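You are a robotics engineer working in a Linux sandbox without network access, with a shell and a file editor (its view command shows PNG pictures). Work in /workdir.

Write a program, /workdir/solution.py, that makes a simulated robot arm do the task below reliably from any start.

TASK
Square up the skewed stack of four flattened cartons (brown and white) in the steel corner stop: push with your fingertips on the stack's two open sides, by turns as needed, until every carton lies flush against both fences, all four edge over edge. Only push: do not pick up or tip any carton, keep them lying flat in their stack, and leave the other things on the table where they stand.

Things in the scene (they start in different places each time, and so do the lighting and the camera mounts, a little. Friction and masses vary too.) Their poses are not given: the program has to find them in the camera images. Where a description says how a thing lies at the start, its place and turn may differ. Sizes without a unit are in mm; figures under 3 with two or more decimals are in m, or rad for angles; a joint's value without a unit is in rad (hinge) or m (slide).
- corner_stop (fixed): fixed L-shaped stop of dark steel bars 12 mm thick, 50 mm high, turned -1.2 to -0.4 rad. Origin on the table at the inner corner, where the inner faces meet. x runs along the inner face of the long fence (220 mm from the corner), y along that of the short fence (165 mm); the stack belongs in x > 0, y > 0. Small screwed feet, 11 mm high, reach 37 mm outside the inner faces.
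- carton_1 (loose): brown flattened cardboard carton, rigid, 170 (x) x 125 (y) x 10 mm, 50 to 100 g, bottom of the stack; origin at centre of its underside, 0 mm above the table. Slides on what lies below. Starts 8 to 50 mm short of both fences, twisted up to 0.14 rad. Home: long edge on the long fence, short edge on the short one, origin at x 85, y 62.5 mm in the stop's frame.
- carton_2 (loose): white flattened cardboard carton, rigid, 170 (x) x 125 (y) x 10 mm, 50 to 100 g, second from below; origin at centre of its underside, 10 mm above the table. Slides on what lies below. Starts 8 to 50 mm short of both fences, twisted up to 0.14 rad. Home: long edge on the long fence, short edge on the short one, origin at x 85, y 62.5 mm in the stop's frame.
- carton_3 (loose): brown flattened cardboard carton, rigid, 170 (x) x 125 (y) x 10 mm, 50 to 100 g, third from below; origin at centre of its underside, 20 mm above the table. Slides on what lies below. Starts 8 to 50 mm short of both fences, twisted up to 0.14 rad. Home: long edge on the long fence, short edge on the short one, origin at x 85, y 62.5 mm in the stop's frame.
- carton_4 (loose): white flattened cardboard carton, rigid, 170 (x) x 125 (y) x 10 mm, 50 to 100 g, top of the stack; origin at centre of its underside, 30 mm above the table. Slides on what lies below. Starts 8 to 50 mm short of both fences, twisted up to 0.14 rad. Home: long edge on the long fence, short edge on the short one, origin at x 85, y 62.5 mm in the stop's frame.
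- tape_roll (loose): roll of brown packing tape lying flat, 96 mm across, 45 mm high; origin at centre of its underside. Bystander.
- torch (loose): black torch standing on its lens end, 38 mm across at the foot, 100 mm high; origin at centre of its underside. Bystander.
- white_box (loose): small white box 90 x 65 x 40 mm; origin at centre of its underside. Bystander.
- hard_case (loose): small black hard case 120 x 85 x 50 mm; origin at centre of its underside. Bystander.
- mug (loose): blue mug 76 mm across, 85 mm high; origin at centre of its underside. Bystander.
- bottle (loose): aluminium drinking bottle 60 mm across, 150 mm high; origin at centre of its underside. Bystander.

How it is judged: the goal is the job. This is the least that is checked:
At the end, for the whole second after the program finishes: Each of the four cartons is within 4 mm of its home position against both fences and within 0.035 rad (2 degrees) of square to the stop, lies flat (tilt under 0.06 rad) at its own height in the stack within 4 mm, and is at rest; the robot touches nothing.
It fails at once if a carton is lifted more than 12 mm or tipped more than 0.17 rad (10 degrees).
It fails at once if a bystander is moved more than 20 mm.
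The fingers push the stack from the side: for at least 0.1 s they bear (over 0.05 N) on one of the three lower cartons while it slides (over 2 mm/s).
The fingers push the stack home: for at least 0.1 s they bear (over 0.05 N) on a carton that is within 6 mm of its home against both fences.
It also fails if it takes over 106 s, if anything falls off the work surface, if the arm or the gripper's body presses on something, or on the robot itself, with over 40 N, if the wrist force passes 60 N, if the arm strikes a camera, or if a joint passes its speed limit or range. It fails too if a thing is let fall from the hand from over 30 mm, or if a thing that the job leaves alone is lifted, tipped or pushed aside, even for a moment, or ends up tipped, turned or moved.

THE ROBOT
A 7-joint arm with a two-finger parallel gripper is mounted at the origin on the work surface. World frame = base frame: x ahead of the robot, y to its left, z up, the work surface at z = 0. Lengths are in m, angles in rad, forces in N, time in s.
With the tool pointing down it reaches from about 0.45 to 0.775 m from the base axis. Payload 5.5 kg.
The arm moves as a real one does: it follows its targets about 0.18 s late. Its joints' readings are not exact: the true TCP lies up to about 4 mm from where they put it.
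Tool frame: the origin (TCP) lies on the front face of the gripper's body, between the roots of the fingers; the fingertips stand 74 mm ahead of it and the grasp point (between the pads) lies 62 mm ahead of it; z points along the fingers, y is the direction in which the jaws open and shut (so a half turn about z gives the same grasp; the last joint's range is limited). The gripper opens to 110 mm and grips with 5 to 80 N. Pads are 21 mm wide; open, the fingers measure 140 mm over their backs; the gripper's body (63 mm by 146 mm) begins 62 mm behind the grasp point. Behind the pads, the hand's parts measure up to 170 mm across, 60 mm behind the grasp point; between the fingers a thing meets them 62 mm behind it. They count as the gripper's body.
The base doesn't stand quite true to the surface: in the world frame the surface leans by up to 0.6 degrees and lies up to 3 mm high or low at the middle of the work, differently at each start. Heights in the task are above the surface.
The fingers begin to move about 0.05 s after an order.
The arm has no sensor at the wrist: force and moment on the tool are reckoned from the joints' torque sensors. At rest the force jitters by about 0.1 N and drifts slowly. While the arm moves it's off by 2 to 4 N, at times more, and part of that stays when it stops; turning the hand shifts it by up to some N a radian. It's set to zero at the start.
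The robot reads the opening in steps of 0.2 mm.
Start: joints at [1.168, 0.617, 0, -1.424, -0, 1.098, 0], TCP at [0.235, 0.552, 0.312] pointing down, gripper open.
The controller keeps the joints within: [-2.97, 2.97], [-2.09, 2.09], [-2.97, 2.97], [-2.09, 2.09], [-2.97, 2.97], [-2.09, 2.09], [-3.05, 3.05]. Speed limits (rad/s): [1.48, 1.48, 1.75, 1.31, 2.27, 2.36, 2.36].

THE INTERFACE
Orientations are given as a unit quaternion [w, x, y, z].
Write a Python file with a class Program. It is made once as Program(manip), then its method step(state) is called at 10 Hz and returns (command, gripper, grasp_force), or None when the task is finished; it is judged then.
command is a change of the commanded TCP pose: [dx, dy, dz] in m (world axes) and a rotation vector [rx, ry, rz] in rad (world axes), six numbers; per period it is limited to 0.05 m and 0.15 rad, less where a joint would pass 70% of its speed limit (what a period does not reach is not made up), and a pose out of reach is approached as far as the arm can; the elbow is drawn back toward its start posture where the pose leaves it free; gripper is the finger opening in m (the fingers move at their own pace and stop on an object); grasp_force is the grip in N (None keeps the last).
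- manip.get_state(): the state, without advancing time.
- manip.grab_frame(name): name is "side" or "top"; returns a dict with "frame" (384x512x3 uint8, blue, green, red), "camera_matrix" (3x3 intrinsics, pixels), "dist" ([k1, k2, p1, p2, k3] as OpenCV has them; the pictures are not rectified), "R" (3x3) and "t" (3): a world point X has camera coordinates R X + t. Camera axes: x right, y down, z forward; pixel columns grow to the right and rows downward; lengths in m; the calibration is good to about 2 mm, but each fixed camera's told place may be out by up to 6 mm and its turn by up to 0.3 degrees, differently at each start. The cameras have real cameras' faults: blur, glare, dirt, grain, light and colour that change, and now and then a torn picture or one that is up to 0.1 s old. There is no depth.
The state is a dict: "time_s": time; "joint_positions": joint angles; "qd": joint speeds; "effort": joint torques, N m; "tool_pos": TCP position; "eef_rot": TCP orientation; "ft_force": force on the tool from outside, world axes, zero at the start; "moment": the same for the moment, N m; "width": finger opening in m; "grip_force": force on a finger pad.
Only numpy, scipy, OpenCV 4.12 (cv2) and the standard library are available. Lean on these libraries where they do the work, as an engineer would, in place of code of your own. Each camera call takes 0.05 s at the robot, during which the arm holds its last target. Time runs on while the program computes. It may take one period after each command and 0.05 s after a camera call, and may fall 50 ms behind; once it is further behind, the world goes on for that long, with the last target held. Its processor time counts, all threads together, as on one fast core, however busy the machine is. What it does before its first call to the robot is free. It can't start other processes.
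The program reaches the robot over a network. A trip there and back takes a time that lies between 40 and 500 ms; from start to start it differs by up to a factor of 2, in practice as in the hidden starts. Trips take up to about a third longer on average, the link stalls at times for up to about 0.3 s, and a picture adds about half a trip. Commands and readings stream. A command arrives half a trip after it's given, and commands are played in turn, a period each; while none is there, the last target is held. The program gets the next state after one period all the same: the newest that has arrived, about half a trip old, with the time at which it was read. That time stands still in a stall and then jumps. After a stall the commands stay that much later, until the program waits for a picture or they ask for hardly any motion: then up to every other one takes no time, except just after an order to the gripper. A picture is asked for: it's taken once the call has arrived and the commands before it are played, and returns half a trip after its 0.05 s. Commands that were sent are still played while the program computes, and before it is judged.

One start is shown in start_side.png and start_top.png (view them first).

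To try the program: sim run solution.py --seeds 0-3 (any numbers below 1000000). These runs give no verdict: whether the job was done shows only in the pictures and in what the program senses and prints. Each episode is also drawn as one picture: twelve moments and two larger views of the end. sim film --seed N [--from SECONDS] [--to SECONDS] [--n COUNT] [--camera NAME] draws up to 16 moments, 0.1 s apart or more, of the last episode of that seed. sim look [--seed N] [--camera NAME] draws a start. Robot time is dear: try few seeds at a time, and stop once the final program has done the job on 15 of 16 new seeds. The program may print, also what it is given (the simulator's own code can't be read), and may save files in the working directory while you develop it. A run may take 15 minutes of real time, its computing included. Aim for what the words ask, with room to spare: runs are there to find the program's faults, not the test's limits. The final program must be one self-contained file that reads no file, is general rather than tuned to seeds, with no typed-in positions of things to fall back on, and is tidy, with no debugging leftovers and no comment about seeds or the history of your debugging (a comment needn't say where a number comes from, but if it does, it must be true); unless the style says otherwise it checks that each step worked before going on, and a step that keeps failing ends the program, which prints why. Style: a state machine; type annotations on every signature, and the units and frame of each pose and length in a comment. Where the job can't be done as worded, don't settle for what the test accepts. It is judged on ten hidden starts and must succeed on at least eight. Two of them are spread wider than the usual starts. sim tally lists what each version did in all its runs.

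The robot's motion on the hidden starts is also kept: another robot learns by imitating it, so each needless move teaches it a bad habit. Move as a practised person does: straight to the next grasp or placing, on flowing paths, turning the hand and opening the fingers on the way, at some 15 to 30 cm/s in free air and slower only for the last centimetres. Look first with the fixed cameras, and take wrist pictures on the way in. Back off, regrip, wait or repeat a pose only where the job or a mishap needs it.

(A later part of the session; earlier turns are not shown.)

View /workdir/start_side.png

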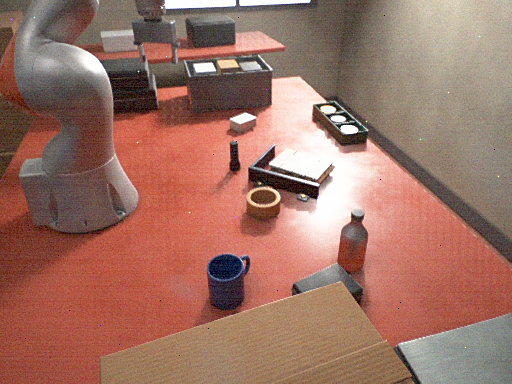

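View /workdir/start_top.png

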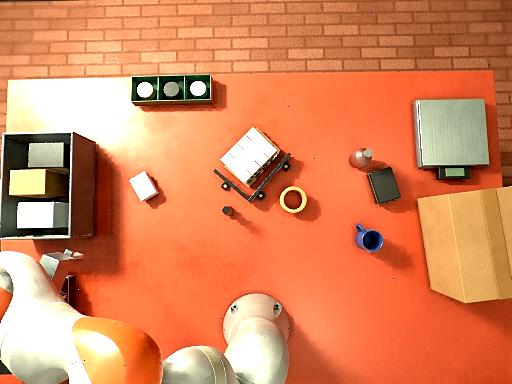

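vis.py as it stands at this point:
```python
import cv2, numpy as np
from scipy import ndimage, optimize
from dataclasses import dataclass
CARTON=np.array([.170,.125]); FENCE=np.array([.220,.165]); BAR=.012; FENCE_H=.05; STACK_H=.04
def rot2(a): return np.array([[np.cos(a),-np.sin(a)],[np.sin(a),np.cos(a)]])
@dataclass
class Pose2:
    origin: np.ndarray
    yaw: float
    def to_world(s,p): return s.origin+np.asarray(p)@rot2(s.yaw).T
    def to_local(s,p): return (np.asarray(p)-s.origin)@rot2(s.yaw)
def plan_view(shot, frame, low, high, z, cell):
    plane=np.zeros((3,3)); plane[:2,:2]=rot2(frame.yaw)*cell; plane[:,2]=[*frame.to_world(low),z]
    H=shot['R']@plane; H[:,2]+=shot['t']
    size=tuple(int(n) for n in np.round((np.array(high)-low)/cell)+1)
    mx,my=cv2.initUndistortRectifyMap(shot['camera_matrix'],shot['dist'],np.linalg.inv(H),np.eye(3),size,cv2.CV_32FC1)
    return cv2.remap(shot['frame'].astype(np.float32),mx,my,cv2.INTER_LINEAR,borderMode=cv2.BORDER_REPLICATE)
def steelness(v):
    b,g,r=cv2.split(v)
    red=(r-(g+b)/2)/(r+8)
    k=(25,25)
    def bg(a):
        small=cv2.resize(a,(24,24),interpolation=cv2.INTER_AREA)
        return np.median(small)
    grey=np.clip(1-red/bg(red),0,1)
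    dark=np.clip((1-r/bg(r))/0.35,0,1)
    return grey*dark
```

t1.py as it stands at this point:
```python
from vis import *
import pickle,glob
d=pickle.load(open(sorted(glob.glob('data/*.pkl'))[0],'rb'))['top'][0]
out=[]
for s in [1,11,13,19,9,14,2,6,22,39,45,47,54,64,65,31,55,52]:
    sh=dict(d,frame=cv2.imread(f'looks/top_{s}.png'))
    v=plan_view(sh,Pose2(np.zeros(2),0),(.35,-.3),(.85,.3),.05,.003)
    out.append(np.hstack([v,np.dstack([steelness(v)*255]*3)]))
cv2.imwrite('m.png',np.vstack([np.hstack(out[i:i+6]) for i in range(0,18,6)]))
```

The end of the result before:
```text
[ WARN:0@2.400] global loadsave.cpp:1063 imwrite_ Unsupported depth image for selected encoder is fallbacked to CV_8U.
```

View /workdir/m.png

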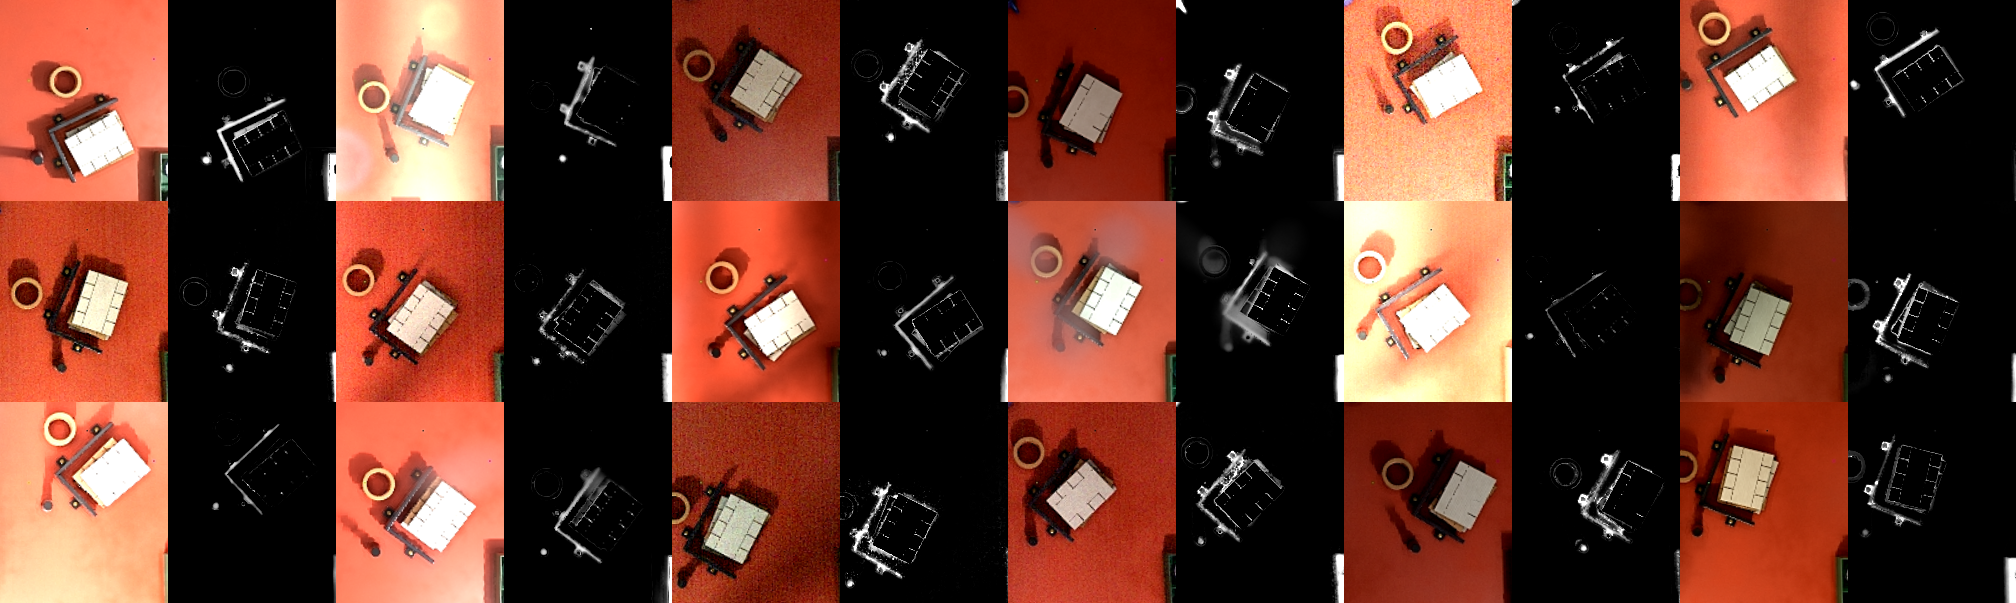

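```bash
cd /workdir; cat >> vis.py <<'E'
def box(img, low, high, cell):
    """mean over the box low..high about each pixel"""
    lo=np.round(np.array(low)/cell).astype(int); hi=np.round(np.array(high)/cell).astype(int)
    n=hi-lo+1
    m=cv2.blur(img,tuple(int(k) for k in n),anchor=(0,0),borderType=cv2.BORDER_REPLICATE)
    return cv2.warpAffine(m,np.float32([[1,0,-lo[0]],[0,1,-lo[1]]]),m.shape[::-1],flags=cv2.INTER_NEAREST)
def coarse(shot):
    cell=.004; half=.46; centre=np.array([.62,0.])
    v=plan_view(shot,Pose2(centre,0),(-half,-half),(half,half),FENCE_H,cell)
    b,g,r=cv2.split(v)
    dark=-np.log(r+10); 
    red=(r-(g+b)/2)/(r+8); red/=np.median(red)
    pale=np.clip(1-red,0,1)*np.clip(g/np.median(g)-1,0,0.15)/0.15
    feat=np.dstack([steelness(v)+0.5*dark,pale])
    n=len(v); best=(-9,)
    for yaw in np.arange(-1.6,0.01,.04):
        M=cv2.getRotationMatrix2D(((n-1)/2,)*2,np.degrees(yaw),1)
        s,p=cv2.split(cv2.warpAffine(feat,M,(n,n),borderMode=cv2.BORDER_REPLICATE))
        rid=[]
        for ax in (0,1):
            o=lambda a,c:(a,c) if ax==0 else (c,a)
            f=lambda a,c:box(s,o(0,a),o(FENCE[ax],c),cell)
            bar=f(-.008,-.004)
            rid.append(np.maximum(bar-0.5*f(-.028,-.02)-0.5*f(.004,.012),0))
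        sc=np.sqrt(rid[0]*rid[1])*box(p,(.05,.05),(.17,.125),cell)
        _,m,_,at=cv2.minMaxLoc(sc)
        if m>best[0]: best=(m,Pose2(Pose2(centre,yaw).to_world(np.array(at)*cell-half),yaw))
    return best
E
cat > t1.py <<'E'
from vis import *
import pickle,glob,time
d=pickle.load(open(sorted(glob.glob('data/*.pkl'))[0],'rb'))['top'][0]
out=[];P=[]
for s in range(72):
    sh=dict(d,frame=cv2.imread(f'looks/top_{s}.png'))
    t=time.process_time();m,p=coarse(sh);P.append(p)
    print(s,round(m,2),p.origin.round(3),round(p.yaw,2),round(time.process_time()-t,2))
    v=plan_view(sh,p,(-.05,-.05),(.27,.23),.05,.0015)
    v=np.uint8(255*(v/255)**.6)
    for q in [(0,0),(.22,0),(0,.165),(-.012,-.012),(.22,-.012),(-.012,.165)]:
        cv2.circle(v,tuple(int(round((k+.05)/.0015)) for k in q),1,(0,255,0),-1)
    out.append(v)
cv2.imwrite('m.png',np.vstack([np.hstack(out[i:i+9]) for i in range(0,72,9)]))
pickle.dump(P,open('P.pk','wb'))
E
python3 t1.py
```

View /workdir/m.png

```text
0 0.94 [ 0.516 -0.109] -1.2 0.13
1 0.7 [0.505 0.094] -0.44 0.13
2 0.72 [0.502 0.08 ] -1.16 0.14
3 0.81 [ 0.498 -0.094] -0.76 0.14
4 0.49 [0.537 0.021] -1.16 0.12
5 0.93 [0.53  0.051] -1.0 0.12
6 0.59 [0.463 0.081] -0.92 0.12
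7 0.52 [0.556 0.022] -1.2 0.13
8 0.41 [0.435 0.173] -0.64 0.13
9 0.66 [ 0.509 -0.072] -0.56 0.15
10 0.62 [0.589 0.056] -1.12 0.11
11 1.26 [0.174 0.473] -1.6 0.12
12 0.48 [0.402 0.178] -1.08 0.12
13 0.52 [ 0.483 -0.002] -1.0 0.11
14 0.91 [ 0.438 -0.094] -0.56 0.11
15 0.48 [0.457 0.022] -1.2 0.13
16 0.5 [0.415 0.065] -0.92 0.12
17 0.85 [0.446 0.039] -0.96 0.15
18 0.61 [0.495 0.007] -1.16 0.11
19 0.57 [0.46  0.087] -1.16 0.15
20 0.8 [ 0.52  -0.041] -0.8 0.11
21 0.48 [0.534 0.105] -1.12 0.11
22 0.72 [0.522 0.069] -0.68 0.11
23 0.41 [0.43  0.166] -1.16 0.11
24 0.49 [ 0.447 -0.064] -0.84 0.1
25 0.65 [ 0.518 -0.058] -0.88 0.11
26 0.89 [0.444 0.081] -0.68 0.12
27 0.47 [0.491 0.083] -1.0 0.13
28 0.56 [0.455 0.082] -1.2 0.12
29 0.43 [0.525 0.139] -0.92 0.13
30 0.89 [0.5   0.009] -0.72 0.14
31 0.47 [0.443 0.025] -0.88 0.11
32 0.6 [0.533 0.072] -0.8 0.11
33 0.59 [0.493 0.018] -1.04 0.1
34 0.36 [0.404 0.014] -0.72 0.11
35 0.71 [ 0.41  -0.069] -0.44 0.11
36 0.66 [ 0.495 -0.015] -0.92 0.12
37 0.8 [0.089 0.375] -1.4 0.12
38 0.83 [ 0.464 -0.081] -0.72 0.11
39 0.48 [0.502 0.029] -0.96 0.13
40 0.78 [0.104 0.396] -1.44 0.11
41 0.71 [ 0.518 -0.035] -0.56 0.12
42 0.62 [0.507 0.096] -0.68 0.12
43 0.68 [0.454 0.029] -0.56 0.09
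44 0.94 [0.438 0.103] -0.4 0.09
45 1.37 [0.025 0.262] -1.2 0.09
46 0.66 [ 0.507 -0.013] -0.72 0.08
47 0.87 [0.443 0.119] -1.12 0.09
48 0.39 [0.456 0.148] -0.68 0.09
49 0.56 [0.461 0.097] -0.72 0.11
50 0.72 [0.423 0.071] -0.44 0.08
51 0.34 [0.458 0.108] -1.08 0.08
52 0.52 [ 0.419 -0.001] -1.2 0.1
53 0.55 [0.381 0.197] -0.44 0.1
54 0.96 [0.178 0.473] -1.6 0.1
55 0.54 [0.566 0.029] -1.04 0.11
56 0.66 [0.444 0.033] -0.6 0.11
57 0.53 [0.497 0.022] -0.92 0.09
58 0.64 [0.499 0.142] -1.04 0.1
59 0.5 [ 0.49  -0.008] -0.92 0.11
60 0.67 [ 0.497 -0.017] -0.44 0.1
61 0.98 [ 0.479 -0.015] -0.64 0.1
62 0.58 [0.526 0.035] -1.0 0.11
63 0.8 [0.496 0.007] -0.8 0.12
64 0.58 [0.51  0.072] -0.92 0.11
65 0.96 [0.4   0.141] -1.08 0.1
66 0.86 [0.517 0.022] -0.72 0.09
67 0.58 [ 0.494 -0.1  ] -1.0 0.11
68 0.39 [0.527 0.019] -0.68 0.1
69 0.61 [0.453 0.03 ] -0.64 0.11
70 0.58 [0.535 0.036] -0.44 0.1
71 0.68 [ 0.517 -0.071] -0.68 0.1
```

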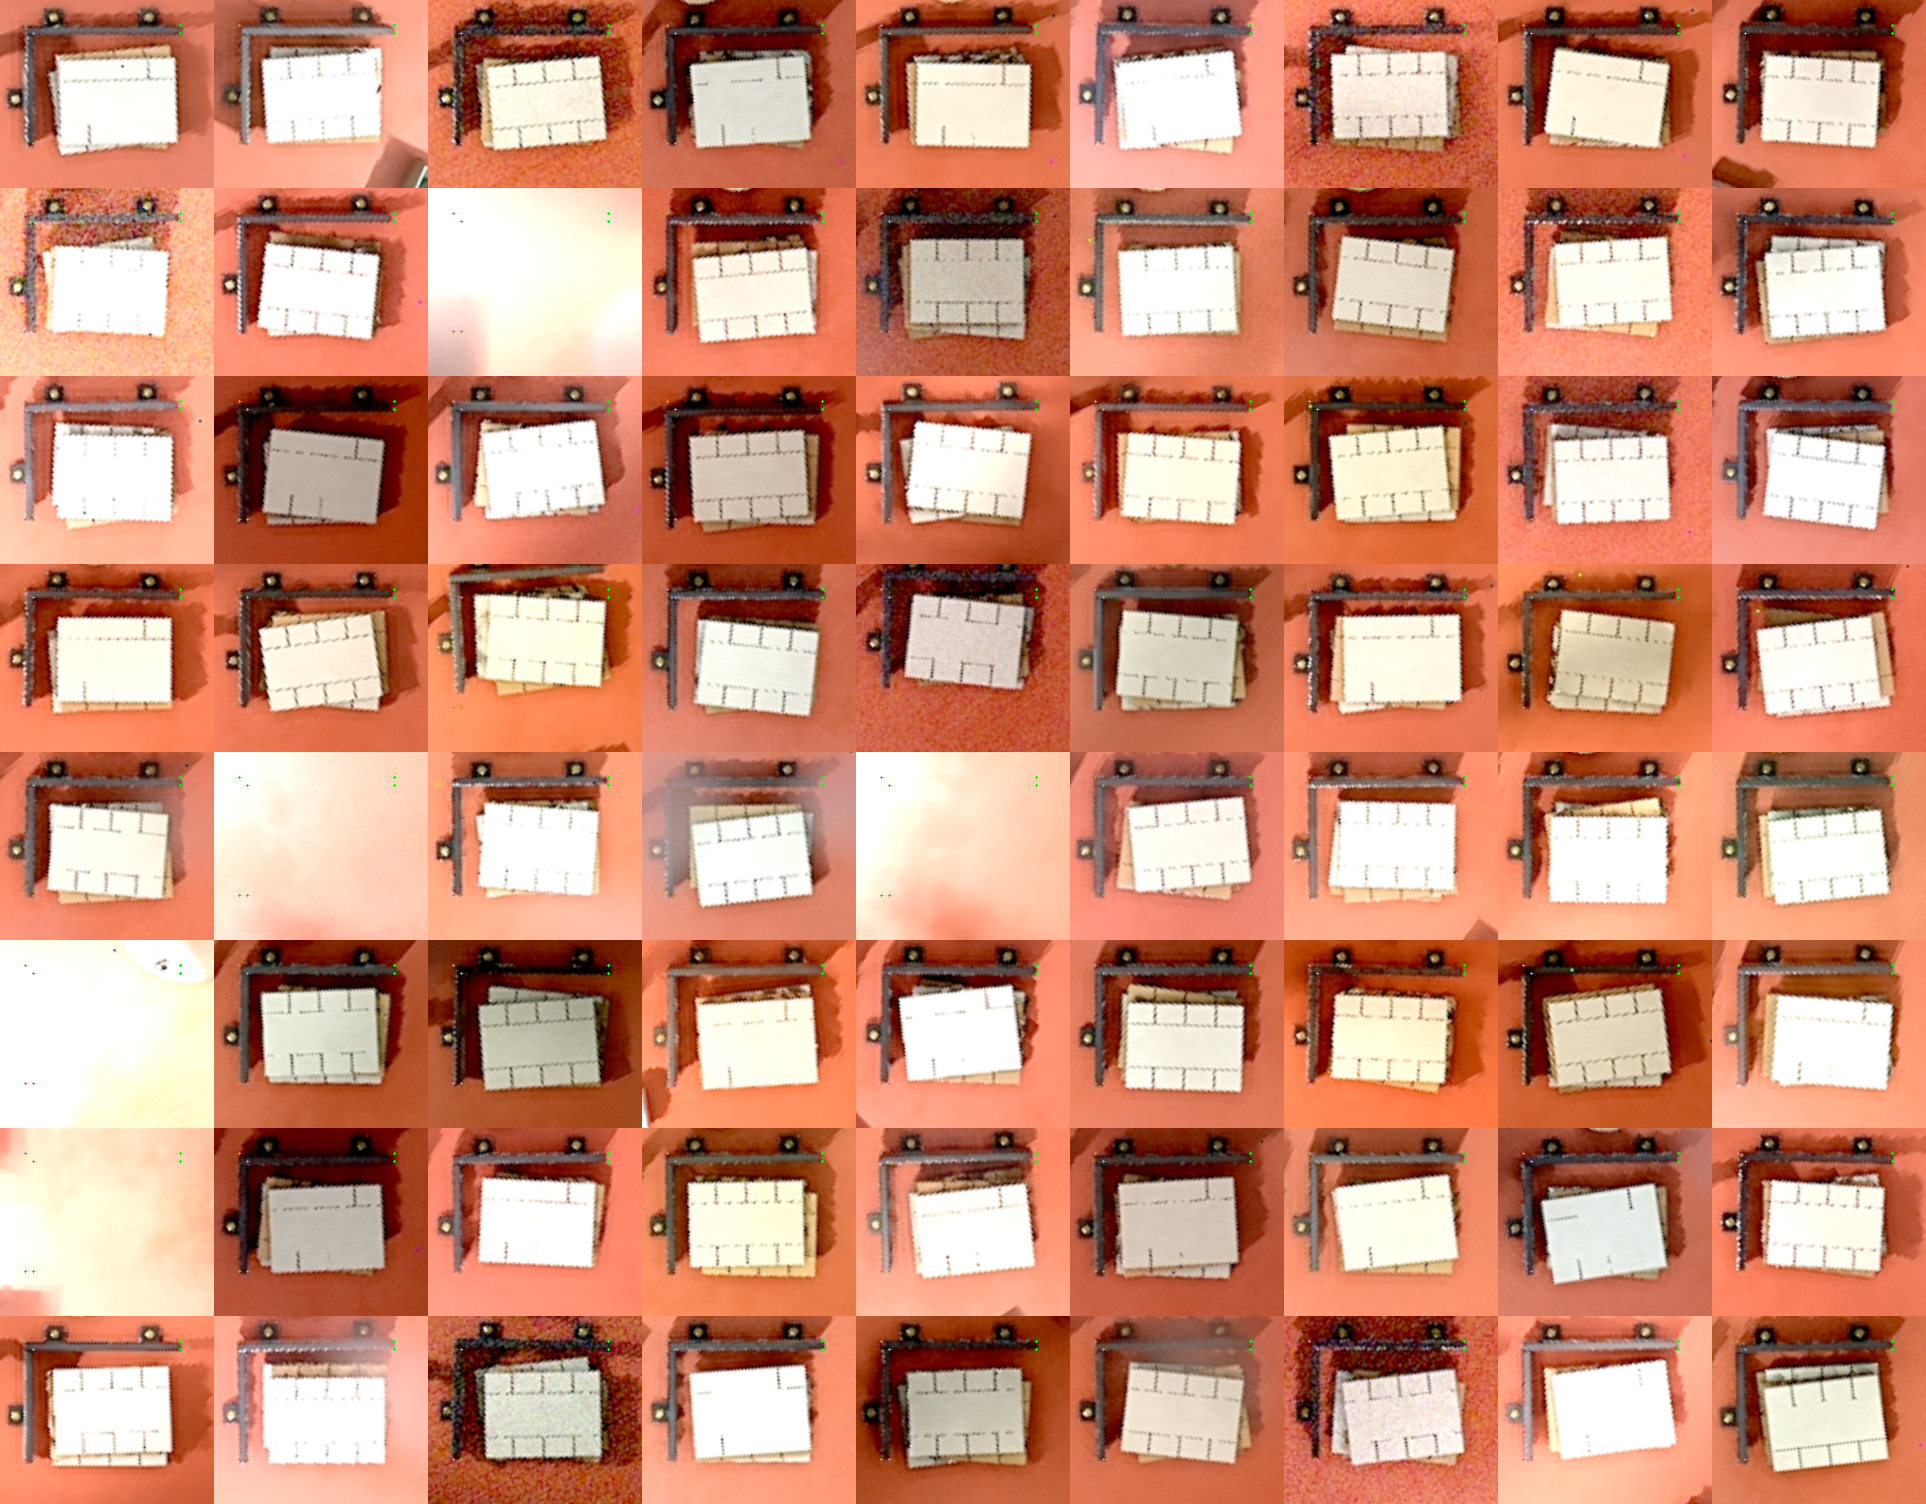

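```bash
cd /workdir; cat > t2.py <<'E'
from vis import *
import pickle,glob,time
D=[pickle.load(open(f,'rb'))['top'] for f in sorted(glob.glob('data/*.pkl'))]
d=D[0][0]
P=pickle.load(open('P.pk','rb'))
S=np.array([(.033,-.025),(.176,-.025),(-.025,.099)])
def screws(sh,p):
    c=.001;low=np.array((-.06,-.06))
    v=plan_view(sh,p,low,(.24,.15),.010,c)
    l=np.log(v[...,1]+v[...,2]+20)
    dog=cv2.GaussianBlur(l,(0,0),3)-cv2.GaussianBlur(l,(0,0),6)
    o=[]
    for s in S:
        i=np.round((s-low)/c).astype(int)
        w=dog[i[1]-9:i[1]+10,i[0]-9:i[0]+10]
        w=cv2.resize(w,None,fx=5,fy=5,interpolation=cv2.INTER_CUBIC)
        _,m,_,at=cv2.minMaxLoc(w)
        o.append(low+c*(i-9+(np.array(at)-2)/5))
    return np.array(o)
def rigid(o):
    a=S-S.mean(0);b=o-o.mean(0)
    y=np.arctan2((a[:,0]*b[:,1]-a[:,1]*b[:,0]).sum(),(a*b).sum())
    return o.mean(0)-rot2(y)@S.mean(0),y
A=[];acc=[];acc2=[]
for s in range(72):
    if s in(11,37,40,45,54,29,31):continue
    sh=dict(d,frame=cv2.imread(f'looks/top_{s}.png'));p=P[s]
    o=screws(sh,p);t,y=rigid(o);A.append((o-t)@rot2(y))
    q=Pose2(p.to_world(t),p.yaw+y)
    acc.append(plan_view(sh,q,(-.05,-.05),(.25,.2),.05,.0005));acc2.append(plan_view(sh,q,(-.05,-.05),(.25,.2),.01,.0005))
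A=np.array(A)*1e3;print(np.median(A,0),A.std(0))
for T in D:
  p=coarse(T[0])[1]
  for sh in T:
    o=screws(sh,p);t,y=rigid(o);print(((o-t)@rot2(y)*1e3).round(1).ravel(),p.to_world(t),p.yaw+y)
a=np.mean(acc,0);v=np.uint8(255*(a/255)**.6)
for q in [(0,0),(.22,0),(0,.165),(-.012,-.012),(.22,-.012),(-.012,.165)]:
    cv2.circle(v,tuple(int(round((k+.05)/.0005)) for k in q),1,(0,255,0),-1)
cv2.imwrite('m.png',np.hstack([v,np.uint8(255*(np.mean(acc2,0)/255)**.6)]))
np.set_printoptions(linewidth=200,precision=0,suppress=True)
print(np.arange(-25,12,1.))
print(a[50:124:2,260:380].mean(1).T);print(a[:,50:124:2][120:230].mean(0).T);print(a[:,50:124:2][360:420].mean(0).T)
print(a[120:230:1,50:124:2].shape); print(a[50:124:2,490:530].mean(1).T)
print(a[82:94,510:570:2].mean(0).T);print(a[400:460:2,82:94].mean(1).T)
E
python3 t2.py
```

View /workdir/m.png

```text
[[ 32.34514039 -24.93357936]
 [177.66699891 -25.61764862]
 [-25.99745149  99.44322157]] [[0.61700769 0.47792814]
 [1.15276297 0.64984935]
 [1.15926247 0.94540595]]
[ 32.6 -24.6 177.  -25.4 -25.5  99. ] [0.50989005 0.09466965] -0.4326941480050021
[ 32.3 -24.8 176.9 -25.2 -25.3  99. ] [0.50993417 0.09465075] -0.43381070471952476
[ 32.3 -24.8 176.9 -25.2 -25.3  99. ] [0.50993417 0.09465075] -0.43381070471952476
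[ 32.3 -24.8 176.9 -25.2 -25.3  99. ] [0.50993417 0.09465075] -0.43381070471952476
[ 32.1 -24.8 177.5 -25.5 -25.7  99.3] [ 0.52465771 -0.12258798] -1.185567711223072
[ 32.1 -24.8 177.5 -25.4 -25.6  99.2] [ 0.52470772 -0.12263065] -1.1860776445507637
[ 32.1 -24.8 177.5 -25.4 -25.6  99.2] [ 0.52470772 -0.12263065] -1.1860776445507637
[ 32.1 -24.8 177.3 -25.3 -25.5  99.1] [ 0.52489123 -0.12297448] -1.1868376936836726
[-25. -24. -23. -22. -21. -20. -19. -18. -17. -16. -15. -14. -13. -12. -11. -10.  -9.  -8.  -7.  -6.  -5.  -4.  -3.  -2.  -1.   0.   1.   2.   3.   4.   5.   6.   7.   8.   9.  10.  11.]
[[  9.   8.   8.   8.   8.   9.  10.  12.  14.  16.  19.  22.  26.  30.  34.  37.  38.  39.  38.  38.  37.  35.  32.  28.  23.  19.  16.  14.  13.  12.  11.  11.  10.  10.   9.   9.   8.]
 [ 21.  19.  18.  17.  17.  17.  18.  20.  22.  24.  25.  27.  30.  34.  37.  40.  41.  41.  41.  41.  41.  40.  38.  35.  32.  29.  26.  25.  24.  24.  23.  22.  21.  21.  20.  19.  18.]
 [100.  96.  93.  90.  86.  84.  81.  78.  75.  71.  66.  61.  58.  57.  56.  55.  54.  54.  56.  59.  64.  69.  73.  77.  80.  82.  85.  88.  91.  93.  93.  93.  93.  91.  90.  88.  86.]]
[[ 42.  42.  42.  43.  44.  45.  47.  48.  47.  46.  43.  41.  41.  42.  44.  44.  44.  43.  41.  37.  32.  27.  23.  21.  19.  18.  16.  15.  13.  13.  13.  13.  13.  13.  14.  14.  16.]
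 [ 69.  69.  68.  68.  68.  69.  69.  68.  65.  61.  57.  52.  50.  49.  49.  48.  47.  45.  43.  39.  35.  31.  28.  27.  26.  25.  24.  23.  22.  22.  22.  22.  23.  23.  24.  25.  27.]
 [192. 190. 189. 186. 183. 179. 173. 165. 154. 140. 125. 110.  97.  86.  78.  70.  65.  61.  58.  56.  55.  55.  58.  62.  67.  73.  77.  81.  84.  86.  89.  91.  93.  94.  96.  97.  99.]]
[[ 53.  53.  53.  53.  54.  55.  57.  59.  60.  60.  60.  60.  61.  62.  61.  58.  54.  49.  44.  40.  36.  33.  32.  34.  37.  39.  40.  40.  39.  38.  37.  37.  37.  37.  37.  37.  37.]
 [ 83.  83.  82.  82.  82.  82.  83.  83.  82.  79.  76.  74.  72.  71.  68.  63.  57.  52.  47.  43.  40.  38.  39.  43.  47.  52.  55.  56.  56.  56.  56.  56.  57.  57.  58.  58.  59.]
 [212. 211. 210. 208. 205. 202. 198. 191. 182. 170. 156. 142. 129. 117. 104.  92.  81.  72.  68.  66.  67.  72.  80.  93. 107. 120. 131. 139. 145. 150. 154. 158. 161. 163. 165. 166. 167.]]
(110, 37, 3)
[[ 15.  15.  16.  16.  16.  17.  17.  18.  19.  20.  21.  22.  25.  28.  30.  32.  32.  31.  30.  28.  26.  27.  28.  30.  30.  30.  28.  26.  25.  23.  22.  21.  20.  20.  19.  19.  19.]
 [ 29.  28.  28.  27.  27.  27.  27.  28.  28.  28.  27.  28.  29.  32.  34.  35.  35.  34.  33.  32.  31.  33.  36.  40.  43.  43.  43.  42.  41.  40.  39.  37.  37.  36.  35.  35.  35.]
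 [115. 113. 111. 108. 105. 101.  97.  91.  85.  78.  71.  65.  60.  57.  56.  55.  54.  55.  57.  60.  66.  76.  88. 100. 110. 118. 123. 127. 129. 131. 131. 130. 130. 129. 128. 127. 127.]]
[[ 29.  30.  30.  29.  29.  28.  26.  25.  23.  22.  22.  22.  25.  30.  36.  41.  45.  46.  46.  45.  44.  44.  43.  43.  43.  43.  43.  43.  43.  43.]
 [ 33.  34.  33.  33.  33.  32.  31.  30.  29.  28.  29.  31.  36.  44.  52.  59.  65.  68.  69.  70.  70.  70.  70.  70.  71.  71.  71.  71.  72.  72.]
 [ 60.  61.  61.  62.  63.  64.  66.  68.  71.  75.  81.  91. 104. 119. 136. 151. 164. 173. 180. 184. 187. 189. 191. 193. 194. 195. 196. 197. 197. 198.]]
[[ 41.  41.  41.  40.  40.  38.  37.  35.  33.  32.  31.  33.  37.  43.  51.  58.  64.  66.  67.  66.  65.  64.  63.  62.  61.  61.  60.  60.  61.  61.]
 [ 45.  45.  44.  44.  44.  43.  42.  40.  39.  38.  39.  41.  48.  57.  68.  78.  85.  90.  93.  94.  94.  94.  93.  93.  92.  92.  92.  92.  92.  92.]
 [ 70.  70.  70.  71.  71.  72.  73.  75.  78.  83.  90. 101. 116. 134. 154. 173. 189. 201. 209. 214. 217. 219. 221. 221. 222. 222. 222. 222. 222. 223.]]
```

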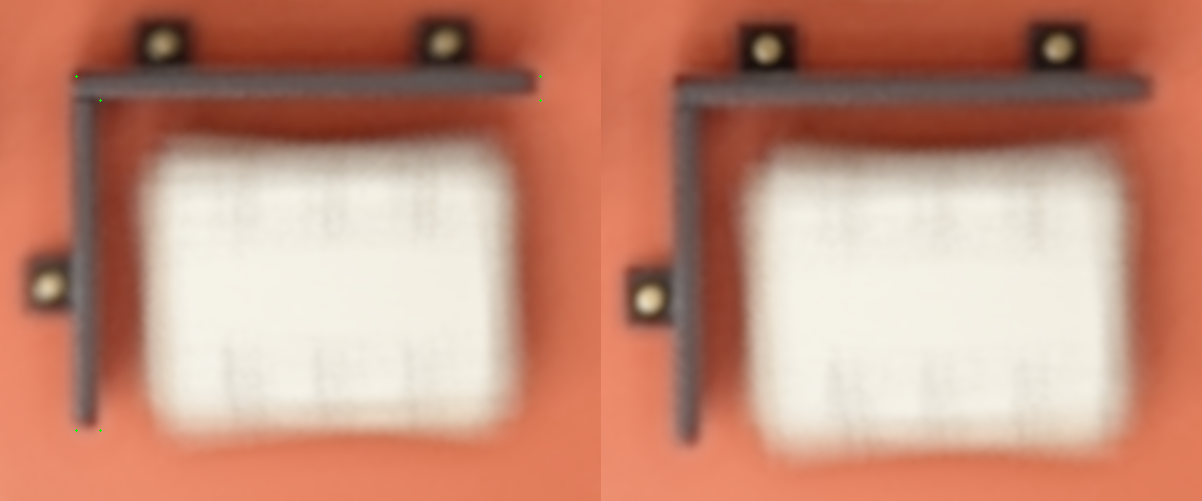

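```bash
cd /workdir; cat > exp1.py <<'E'
import numpy as np, pickle
class Program:
    def __init__(s,m):
        s.m=m; s.st=m.get_state(); s.c=np.r_[s.st['tool_pos'],1.168]; s.log=[]; s.g=s.run(); s.w=.065; s.shots=[]
    def move(s,goal,T):
        a=s.c.copy(); n=int(T*10)
        for i in range(1,n+1):
            u=i/n; u=u*u*(3-2*u); yield a+(np.array(goal)-a)*u
    def hold(s,n):
        for i in range(n): yield s.c.copy()
    def run(s):
        yield from s.move([.72,.25,.15,1.0],3.5)
        yield from s.move([.72,.25,.09,1.0],1)
        yield from s.hold(8)
        f0=s.st['ft_force'][2]
        for i in range(80):
            if s.st['ft_force'][2]-f0>8: break
            yield s.c+[0,0,-.0005,0]
        yield from s.hold(12)
        yield from s.move(s.c+[0,0,.008,0],.3)
        yield from s.hold(8)
        yield from s.move(s.c+[-.04,-.04,0,0],1.5)
        yield from s.hold(8)
        yield from s.move([.62,0,.45,0],2.5)
        yield from s.move([.33,-.62,.50,-.25],3.5)
        yield from s.hold(6)
        s.shots.append((s.m.grab_frame('side'),s.m.get_state()))
        yield from s.move([.33,-.62,.50,-1.82],1.8)
        yield from s.hold(6)
        s.shots.append((s.m.grab_frame('side'),s.m.get_state()))
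    def step(s,st):
        s.st=st; s.log.append((s.c.copy(),st))
        try: n=next(s.g)
        except StopIteration:
            pickle.dump((s.log,s.shots),open('exp1.pk','wb')); return None
        d=n-s.c; s.c=n
        return [d[0],d[1],d[2],0,0,d[3]],s.w,40
E
sim run exp1.py --seeds 0; python3 -c "
import pickle,numpy as np,cv2
np.set_printoptions(linewidth=200,precision=1,suppress=True)
L,S=pickle.load(open('exp1.pk','rb'))
for i,(c,s) in enumerate(L[:135]): print(i,round(s['time_s'],2),c[:3]*1e3,(s['tool_pos']-c[:3])*1e3,s['ft_force'],s['moment'])
o=[]
for f,s in S:
  p=cv2.projectPoints(s['tool_pos'][None]-[0,0,.03],cv2.Rodrigues(f['R'])[0],f['t'],f['camera_matrix'],f['dist'])[0].ravel();print(p)
  o.append(cv2.resize(cv2.getRectSubPix(f['frame'],(180,160),tuple(p)),None,fx=5,fy=5,interpolation=cv2.INTER_CUBIC))
cv2.imwrite('m.png',np.hstack(o))
"
```

View /workdir/m.png

```text
seed 0: ran (23.78 s)
  peaks (forces smoothed over 0.04 s; joint_speed as a share of its limit): {'wrist_N': 46.9, 'joint_speed': 0.53}
seed 0 drawn, picture: /workdir/pics/film_3_0.png
1 run
0 0.0 [235.2 551.9 311.5] [0. 0. 0.] [0. 0. 0.] [-0. -0. -0.]
1 0.02 [236.3 551.2 311.1] [-1.2  0.7  0.4] [0.1 0.  0. ] [-0.  0.  0.]
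2 0.12 [239.7 549.1 310. ] [-4.6  2.8  1.5] [ 0.  -0.1  0.1] [-0. -0.  0.]
3 0.22 [245.2 545.6 308.2] [-9.9  6.2  3.3] [-0.6 -0.1  0. ] [-0.   0.1 -0. ]
4 0.33 [252.7 541.  305.7] [-16.1  10.    5.4] [-1.5 -1.3  0.4] [-0.3  0.2 -0.1]
5 0.42 [262.  535.2 302.6] [-22.8  14.2   7.6] [-1.3 -0.2  0. ] [-0.1  0.2 -0. ]
6 0.52 [273.  528.3 298.9] [-29.5  18.4   9.8] [-1.9  0.6 -0.9] [ 0.1  0.3 -0. ]
7 0.61 [285.6 520.5 294.7] [-36.6  22.8  12.2] [-0.9  0.4 -0.2] [ 0.   0.1 -0. ]
8 0.72 [299.6 511.8 290.1] [-41.8  26.1  13.9] [-1.5  1.9 -1.5] [0.4 0.3 0. ]
9 0.82 [314.8 502.3 285. ] [-47.1  29.5  15.7] [-1.5  1.8  0.8] [0.3 0.2 0. ]
10 0.92 [331.3 492.  279.5] [-51.8  32.5  17.3] [-1.2  0.5 -0.6] [ 0.1  0.2 -0. ]
11 1.02 [348.7 481.2 273.7] [-56.1  35.2  18.7] [-1.3  0.9 -0.2] [0.1 0.2 0. ]
12 1.12 [367.1 469.8 267.6] [-58.6  36.9  19.6] [-1.   1.3 -0.2] [0.2 0.2 0. ]
13 1.23 [386.1 457.9 261.2] [-61.8  38.9  20.7] [-0.7 -0.2 -0.4] [-0.   0.1 -0. ]
14 1.33 [405.8 445.6 254.7] [-63.1  39.8  21.1] [-1.6  0.8  0.1] [ 0.1  0.2 -0. ]
15 1.43 [426.  433.1 247.9] [-65.4  41.2  21.9] [-1.3  1.   0.2] [ 0.2  0.2 -0. ]
16 1.53 [446.5 420.3 241.1] [-67.1  42.4  22.5] [-2.7  0.8 -0.1] [ 0.1  0.4 -0.1]
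17 1.62 [467.2 407.4 234.2] [-70.   44.3  23.5] [-0.3  1.6 -0.2] [0.3 0.1 0.1]
18 1.73 [488.  394.5 227.3] [-70.9  44.9  23.8] [-1.   1.4 -1. ] [0.2 0.2 0. ]
19 1.83 [508.7 381.6 220.4] [-69.6  44.1  23.3] [-1.1  1.3 -0.3] [0.2 0.2 0. ]
20 1.93 [529.2 368.8 213.6] [-71.3  45.1  23.9] [ 0.2  1.  -1.1] [0.2 0.  0. ]
21 2.02 [549.3 356.3 206.9] [-70.8  44.8  23.8] [-0.1  1.7 -1.7] [0.3 0.1 0.1]
22 2.11 [569.  344.  200.3] [-73.2  46.4  24.6] [-0.4  1.3 -1.5] [0.3 0.1 0. ]
23 2.22 [588.1 332.1 193.9] [-70.   44.4  23.5] [-2.4  0.3 -1.3] [ 0.1  0.4 -0.1]
24 2.33 [606.4 320.7 187.8] [-66.4  42.1  22.3] [-0.4 -0.1 -0.8] [ 0.   0.1 -0. ]
25 2.42 [623.9 309.9 182. ] [-64.5  40.9  21.7] [-0.7  0.4  0. ] [ 0.   0.1 -0. ]
26 2.52 [640.3 299.6 176.5] [-62.3  39.5  21. ] [-0.4  0.6  0.7] [0.1 0.  0. ]
27 2.61 [655.6 290.1 171.5] [-62.1  39.4  20.9] [ 0.2  0.1 -0.4] [ 0. -0.  0.]
28 2.73 [669.6 281.4 166.8] [-53.9  34.2  18.2] [-0.1 -0.2 -1.1] [-0.   0.1 -0. ]
29 2.83 [682.1 273.6 162.6] [-49.6  31.5  16.7] [ 0.   0.4 -0.5] [0.1 0.  0. ]
30 2.93 [693.1 266.7 158.9] [-44.9  28.5  15.1] [ 1.2  1.4 -0.3] [ 0.3 -0.2  0.1]
31 3.02 [702.4 260.9 155.8] [-42.   26.7  14.1] [ 0.  -0.  -1.3] [0.1 0.1 0. ]
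32 3.13 [709.9 256.3 153.4] [-34.   21.6  11.5] [ 0.1 -1.2 -0.9] [-0.2  0.  -0. ]
33 3.23 [715.4 252.8 151.5] [-27.9  17.7   9.4] [ 0.6  0.  -0.1] [ 0.  -0.1  0. ]
34 3.33 [718.8 250.7 150.4] [-21.2  13.5   7.2] [ 0.   0.7 -0.5] [0.2 0.1 0. ]
35 3.42 [720. 250. 150.] [-14.8   9.4   5. ] [-0.4 -0.2 -1.1] [ 0.   0.1 -0. ]
36 3.53 [720.  250.  148.3] [-7.9  5.   4.3] [-0.4  1.7 -0.9] [0.3 0.2 0. ]
37 3.62 [720.  250.  143.8] [-4.2  2.6  7.6] [-0.  -0.8 -2.1] [-0.   0.1 -0. ]
38 3.71 [720. 250. 137.] [-1.7  1.1 13.4] [ 0.2  0.2 -0.9] [0.1 0.  0. ]
39 3.83 [720.  250.  128.9] [-0.4  0.3 19.9] [ 0.2 -0.1 -0.1] [ 0. -0.  0.]
40 3.93 [720. 250. 120.] [-0.1  0.1 25. ] [-0.8  0.8  0.7] [ 0.1  0.1 -0. ]
41 4.03 [720.  250.  111.1] [ 0.   0.  28.3] [0.1 1.3 0.9] [ 0.2 -0.   0. ]
42 4.13 [720. 250. 103.] [ 0.1  0.  29.2] [ 1.3 -0.7  0.7] [-0.1 -0.2  0. ]
43 4.22 [720.  250.   96.2] [ 0.1  0.  28.3] [2.  0.  0.7] [-0.  -0.4  0.1]
44 4.33 [720.  250.   91.7] [ 0.1  0.  23.6] [-0.5  0.2 -0.9] [ 0.1  0.1 -0. ]
45 4.42 [720. 250.  90.] [ 0.   0.  18.4] [ 0.   0.7 -0.9] [0.1 0.  0. ]
46 4.53 [720. 250.  90.] [-0.   0.  10.5] [ 0.5 -0.7  1.3] [-0.2 -0.1 -0. ]
47 4.63 [720. 250.  90.] [-0.  -0.   4.7] [-0.7  0.2 -0.1] [ 0.   0.1 -0. ]
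48 4.73 [720. 250.  90.] [-0.  -0.   1.7] [0.1 0.3 0.1] [ 0. -0.  0.]
49 4.83 [720. 250.  90.] [-0.  -0.   0.6] [ 0.1  0.1 -0.2] [-0. -0.  0.]
50 4.93 [720. 250.  90.] [-0.  -0.   0.2] [ 0.1  0.3 -0.3] [ 0. -0.  0.]
51 5.03 [720. 250.  90.] [-0.  -0.   0.1] [-0.1  0.  -0.2] [ 0.  0. -0.]
52 5.12 [720. 250.  90.] [-0. -0.  0.] [-0.2 -0.  -0.2] [-0.  0. -0.]
53 5.23 [720. 250.  90.] [ 0. -0. -0.] [-0.1 -0.1  0. ] [-0.  0. -0.]
54 5.3 [720.  250.   89.5] [-0.   0.   0.5] [-0.1 -0.  -0.2] [-0.  0. -0.]
55 5.43 [720. 250.  89.] [ 0. -0.  1.] [-0.1 -0.1 -0.2] [-0.  0.  0.]
56 5.53 [720.  250.   88.5] [ 0.  -0.   1.5] [-0.1 -0.3 -0.1] [-0.1  0.  -0. ]
57 5.63 [720. 250.  88.] [ 0.  -0.   1.6] [-0.4  0.  -0.1] [ 0.   0.1 -0. ]
58 5.73 [720.  250.   87.5] [ 0.  -0.   1.7] [ 0.3 -0.6  0.2] [-0.1 -0.1 -0. ]
59 5.83 [720. 250.  87.] [0.  0.  1.7] [ 0.1  0.3 -0.3] [ 0.1 -0.   0. ]
60 5.93 [720.  250.   86.5] [ 0.  -0.   1.7] [ 0.5 -0.2 -0.3] [-0.  -0.1  0. ]
61 6.03 [720. 250.  86.] [ 0.  -0.   1.7] [ 0.5  0.3 -0.2] [ 0.1 -0.1  0. ]
62 6.11 [720.  250.   85.5] [ 0.  -0.   1.9] [ 0.4  0.7 -0.6] [ 0.1 -0.1  0. ]
63 6.23 [720. 250.  85.] [-0.  -0.   1.7] [ 0.9 -0.  -0.6] [ 0.  -0.1  0. ]
64 6.33 [720.  250.   84.5] [-0.  -0.   1.8] [ 0.9  0.6 -0.5] [ 0.1 -0.1  0.1]
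65 6.43 [720. 250.  84.] [-0.  -0.   1.7] [ 1.1  0.3 -0.1] [ 0.1 -0.2  0.1]
66 6.52 [720.  250.   83.5] [-0.  -0.   1.8] [0.8 0.4 0.1] [ 0.1 -0.1  0. ]
67 6.63 [720. 250.  83.] [-0.  -0.   1.7] [0.6 0.6 0.3] [ 0.1 -0.1  0. ]
68 6.73 [720.  250.   82.5] [-0.  -0.   1.7] [ 0.9  0.9 -0.1] [ 0.2 -0.1  0.1]
69 6.83 [720. 250.  82.] [ 0.  -0.   1.7] [ 0.1  1.  -0.4] [ 0.2 -0.   0. ]
70 6.93 [720.  250.   81.5] [ 0.  -0.   1.7] [0.2 1.4 0.2] [ 0.2 -0.   0. ]
71 7.03 [720. 250.  81.] [-0.  -0.   1.7] [-0.   0.6 -0.5] [0.1 0.  0. ]
72 7.12 [720.  250.   80.5] [ 0.  -0.   1.8] [-0.4  1.2  0.3] [0.2 0.  0. ]
73 7.23 [720. 250.  80.] [-0.  -0.   1.7] [ 0.3  1.5 -0. ] [ 0.3 -0.1  0.1]
74 7.33 [720.  250.   79.5] [-0.   0.   1.7] [ 0.3  0.6 -0.4] [ 0.1 -0.1  0. ]
75 7.42 [720. 250.  79.] [ 0.  -0.   1.8] [ 0.4  0.3 -0.3] [ 0.  -0.1  0. ]
76 7.53 [720.  250.   78.5] [ 0.  -0.   1.8] [ 1.4  0.4 -0.2] [ 0.1 -0.2  0.1]
77 7.63 [720. 250.  78.] [ 0.  -0.   1.7] [ 1.5  1.  -0.4] [ 0.2 -0.2  0.1]
78 7.72 [720.  250.   77.5] [-0.  -0.   1.8] [ 1.7  1.1 -0.7] [ 0.2 -0.3  0.1]
79 7.8 [720. 250.  77.] [ 0.  -0.   1.9] [ 1.9  1.4 -0.5] [ 0.2 -0.3  0.1]
80 7.92 [720.  250.   76.5] [ 0.  -0.   1.8] [ 2.1  0.9 -0.4] [ 0.2 -0.4  0.1]
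81 8.03 [720. 250.  76.] [ 0.  -0.   1.9] [-1.8 -0.5  8.3] [-0.2  0.1 -0. ]
82 8.13 [720. 250.  76.] [ 0.1 -0.   1.8] [-7.3 -2.2 19.3] [-0.8  0.9 -0.2]
83 8.21 [720. 250.  76.] [ 0.1 -0.   1.7] [-11.5  -3.4  27.4] [-1.2  1.4 -0.3]
84 8.32 [720. 250.  76.] [ 0.1 -0.   1.6] [-16.6  -4.9  37. ] [-1.7  2.1 -0.5]
85 8.43 [720. 250.  76.] [ 0.2 -0.   1.6] [-18.6  -5.7  40.5] [-1.9  2.4 -0.5]
86 8.52 [720. 250.  76.] [ 0.2 -0.   1.6] [-19.   -5.8  41.1] [-1.9  2.5 -0.5]
87 8.62 [720. 250.  76.] [ 0.2 -0.   1.6] [-19.2  -5.9  41.5] [-1.9  2.5 -0.5]
88 8.73 [720. 250.  76.] [ 0.2 -0.   1.6] [-19.2  -5.8  41.7] [-1.9  2.5 -0.5]
89 8.82 [720. 250.  76.] [ 0.2 -0.   1.6] [-19.4  -5.8  41.6] [-1.9  2.5 -0.5]
90 8.93 [720. 250.  76.] [ 0.2 -0.   1.6] [-19.4  -5.9  41.7] [-1.9  2.5 -0.5]
91 9.03 [720. 250.  76.] [ 0.2 -0.   1.6] [-19.4  -5.9  41.7] [-1.9  2.5 -0.5]
92 9.11 [720. 250.  76.] [ 0.2 -0.   1.6] [-19.5  -5.9  41.8] [-1.9  2.5 -0.5]
93 9.23 [720. 250.  76.] [ 0.2 -0.   1.6] [-19.5  -5.9  41.8] [-1.9  2.6 -0.5]
94 9.33 [720.  250.   78.1] [ 0.2 -0.  -0.5] [-19.5  -5.9  41.8] [-1.9  2.6 -0.5]
95 9.43 [720.  250.   81.9] [ 0.2 -0.  -4.3] [-19.5  -6.   41.8] [-2.   2.6 -0.5]
96 9.53 [720. 250.  84.] [ 0.1 -0.  -6.3] [-14.3  -4.7  30.1] [-1.5  1.9 -0.4]
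97 9.63 [720. 250.  84.] [ 0.1 -0.  -5.8] [ 1.   0.4 -0.8] [ 0.  -0.2  0.1]
98 9.71 [720. 250.  84.] [-0.  -0.  -4.3] [ 0.7 -1.  -0.8] [-0.1 -0.1 -0. ]
99 9.83 [720. 250.  84.] [ 0.   0.  -1.4] [ 1.4 -0.6 -0. ] [-0.1 -0.2  0. ]
100 9.93 [720. 250.  84.] [ 0.   0.  -0.5] [ 0.6 -0.9  0.5] [-0.2 -0.1 -0. ]
101 10.03 [720. 250.  84.] [ 0.   0.  -0.2] [ 0.3 -1.2 -0.1] [-0.2 -0.  -0. ]
102 10.13 [720. 250.  84.] [ 0. -0. -0.] [ 0.7 -0.8  0.1] [-0.1 -0.1  0. ]
103 10.22 [720. 250.  84.] [ 0. -0. -0.] [ 0.6 -0.9  0.1] [-0.2 -0.1 -0. ]
104 10.32 [720. 250.  84.] [ 0. -0. -0.] [ 0.6 -0.9  0.2] [-0.2 -0.1  0. ]
105 10.43 [719.5 249.5  84. ] [ 0.5  0.5 -0. ] [ 0.7 -1.   0.2] [-0.2 -0.1 -0. ]
106 10.53 [718.1 248.1  84. ] [ 1.9  1.9 -0. ] [ 0.7 -0.9  0. ] [-0.2 -0.1 -0. ]
107 10.63 [715.8 245.8  84. ] [ 4.1  4.1 -0. ] [ 0.9 -1.   0.3] [-0.2 -0.2 -0. ]
108 10.72 [713. 243.  84.] [ 6.6  6.6 -0. ] [ 1.  -0.6  0.9] [-0.2 -0.2  0. ]
109 10.82 [709.6 239.6  84. ] [ 9.  9. -0.] [ 0.9 -0.1  0.8] [-0.1 -0.2  0. ]
110 10.93 [705.9 235.9  84. ] [10.6 10.6 -0. ] [ 0.8  1.  -1.2] [ 0.2 -0.1  0. ]
111 11.03 [702. 232.  84.] [12.1 12.1 -0. ] [ 1.3  0.9 -1.4] [ 0.2 -0.2  0.1]
112 11.13 [698. 228.  84.] [13. 13. -0.] [ 0.3  0.2 -0.8] [ 0.1 -0.   0. ]
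113 11.22 [694.1 224.1  84. ] [13.8 13.7 -0. ] [ 0.6  0.5 -1.3] [ 0.1 -0.1  0. ]
114 11.33 [690.4 220.4  84. ] [13.4 13.4 -0. ] [ 0.1  0.5 -1.5] [0.1 0.  0. ]
115 11.43 [687. 217.  84.] [12.9 12.8 -0. ] [ 1.5  1.1 -1.4] [ 0.2 -0.2  0.1]
116 11.53 [684.2 214.2  84. ] [11.9 11.8 -0. ] [1.2 1.4 0.2] [ 0.2 -0.2  0.1]
117 11.62 [681.9 211.9  84. ] [10.9 10.8 -0. ] [0.8 1.1 0. ] [ 0.2 -0.2  0.1]
118 11.72 [680.5 210.5  84. ] [ 8.8  8.8 -0. ] [ 2.5  0.6 -0.5] [ 0.1 -0.4  0.1]
119 11.82 [680. 210.  84.] [6.  5.9 0. ] [ 1.8  0.8 -1. ] [ 0.2 -0.3  0.1]
120 11.92 [680. 210.  84.] [3.7 3.6 0. ] [ 2.7  1.  -0.8] [ 0.2 -0.5  0.1]
121 12.03 [680. 210.  84.] [1.7 1.6 0. ] [ 1.4 -0.6 -1.6] [-0.  -0.2  0.1]
122 12.12 [680. 210.  84.] [0.7 0.7 0. ] [ 1.7  0.5 -0.8] [ 0.1 -0.3  0.1]
123 12.21 [680. 210.  84.] [0.3 0.2 0. ] [ 1.5  0.6 -1.2] [ 0.2 -0.3  0.1]
124 12.33 [680. 210.  84.] [0.1 0.1 0. ] [ 1.2  1.2 -0.8] [ 0.2 -0.2  0.1]
125 12.43 [680. 210.  84.] [0. 0. 0.] [ 1.1  1.1 -1. ] [ 0.2 -0.2  0.1]
126 12.5 [680. 210.  84.] [0. 0. 0.] [ 1.3  1.1 -0.8] [ 0.2 -0.2  0.1]
127 12.62 [680. 210.  84.] [ 0. -0. -0.] [ 1.3  1.2 -0.9] [ 0.2 -0.2  0.1]
128 12.73 [679.7 209.   85.7] [ 0.3  1.  -1.7] [ 1.1  1.2 -0.9] [ 0.2 -0.2  0.1]
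129 12.8 [678.9 206.2  90.7] [ 1.1  3.8 -6.7] [ 1.3  1.2 -0.8] [ 0.2 -0.2  0.1]
130 12.93 [677.6 201.7  98.5] [  2.3   8.2 -14.3] [ 1.2  1.  -0.9] [ 0.2 -0.2  0.1]
131 13.02 [675.9 195.6 109.1] [  3.8  13.7 -23.9] [ 2.   0.5 -1.8] [ 0.1 -0.3  0.1]
132 13.12 [673.8 188.2 122.1] [  5.3  18.9 -33.1] [ 0.6  0.8 -1.3] [ 0.1 -0.1  0. ]
133 13.23 [671.3 179.5 137.1] [  6.7  23.6 -41.1] [ 0.8  0.4 -2. ] [ 0.1 -0.1  0. ]
134 13.33 [668.5 169.8 154. ] [  8.   28.  -48.7] [-1.2  1.1 -1.6] [ 0.2  0.2 -0. ]
[254.2 122.1]
[254.2 122.1]
```

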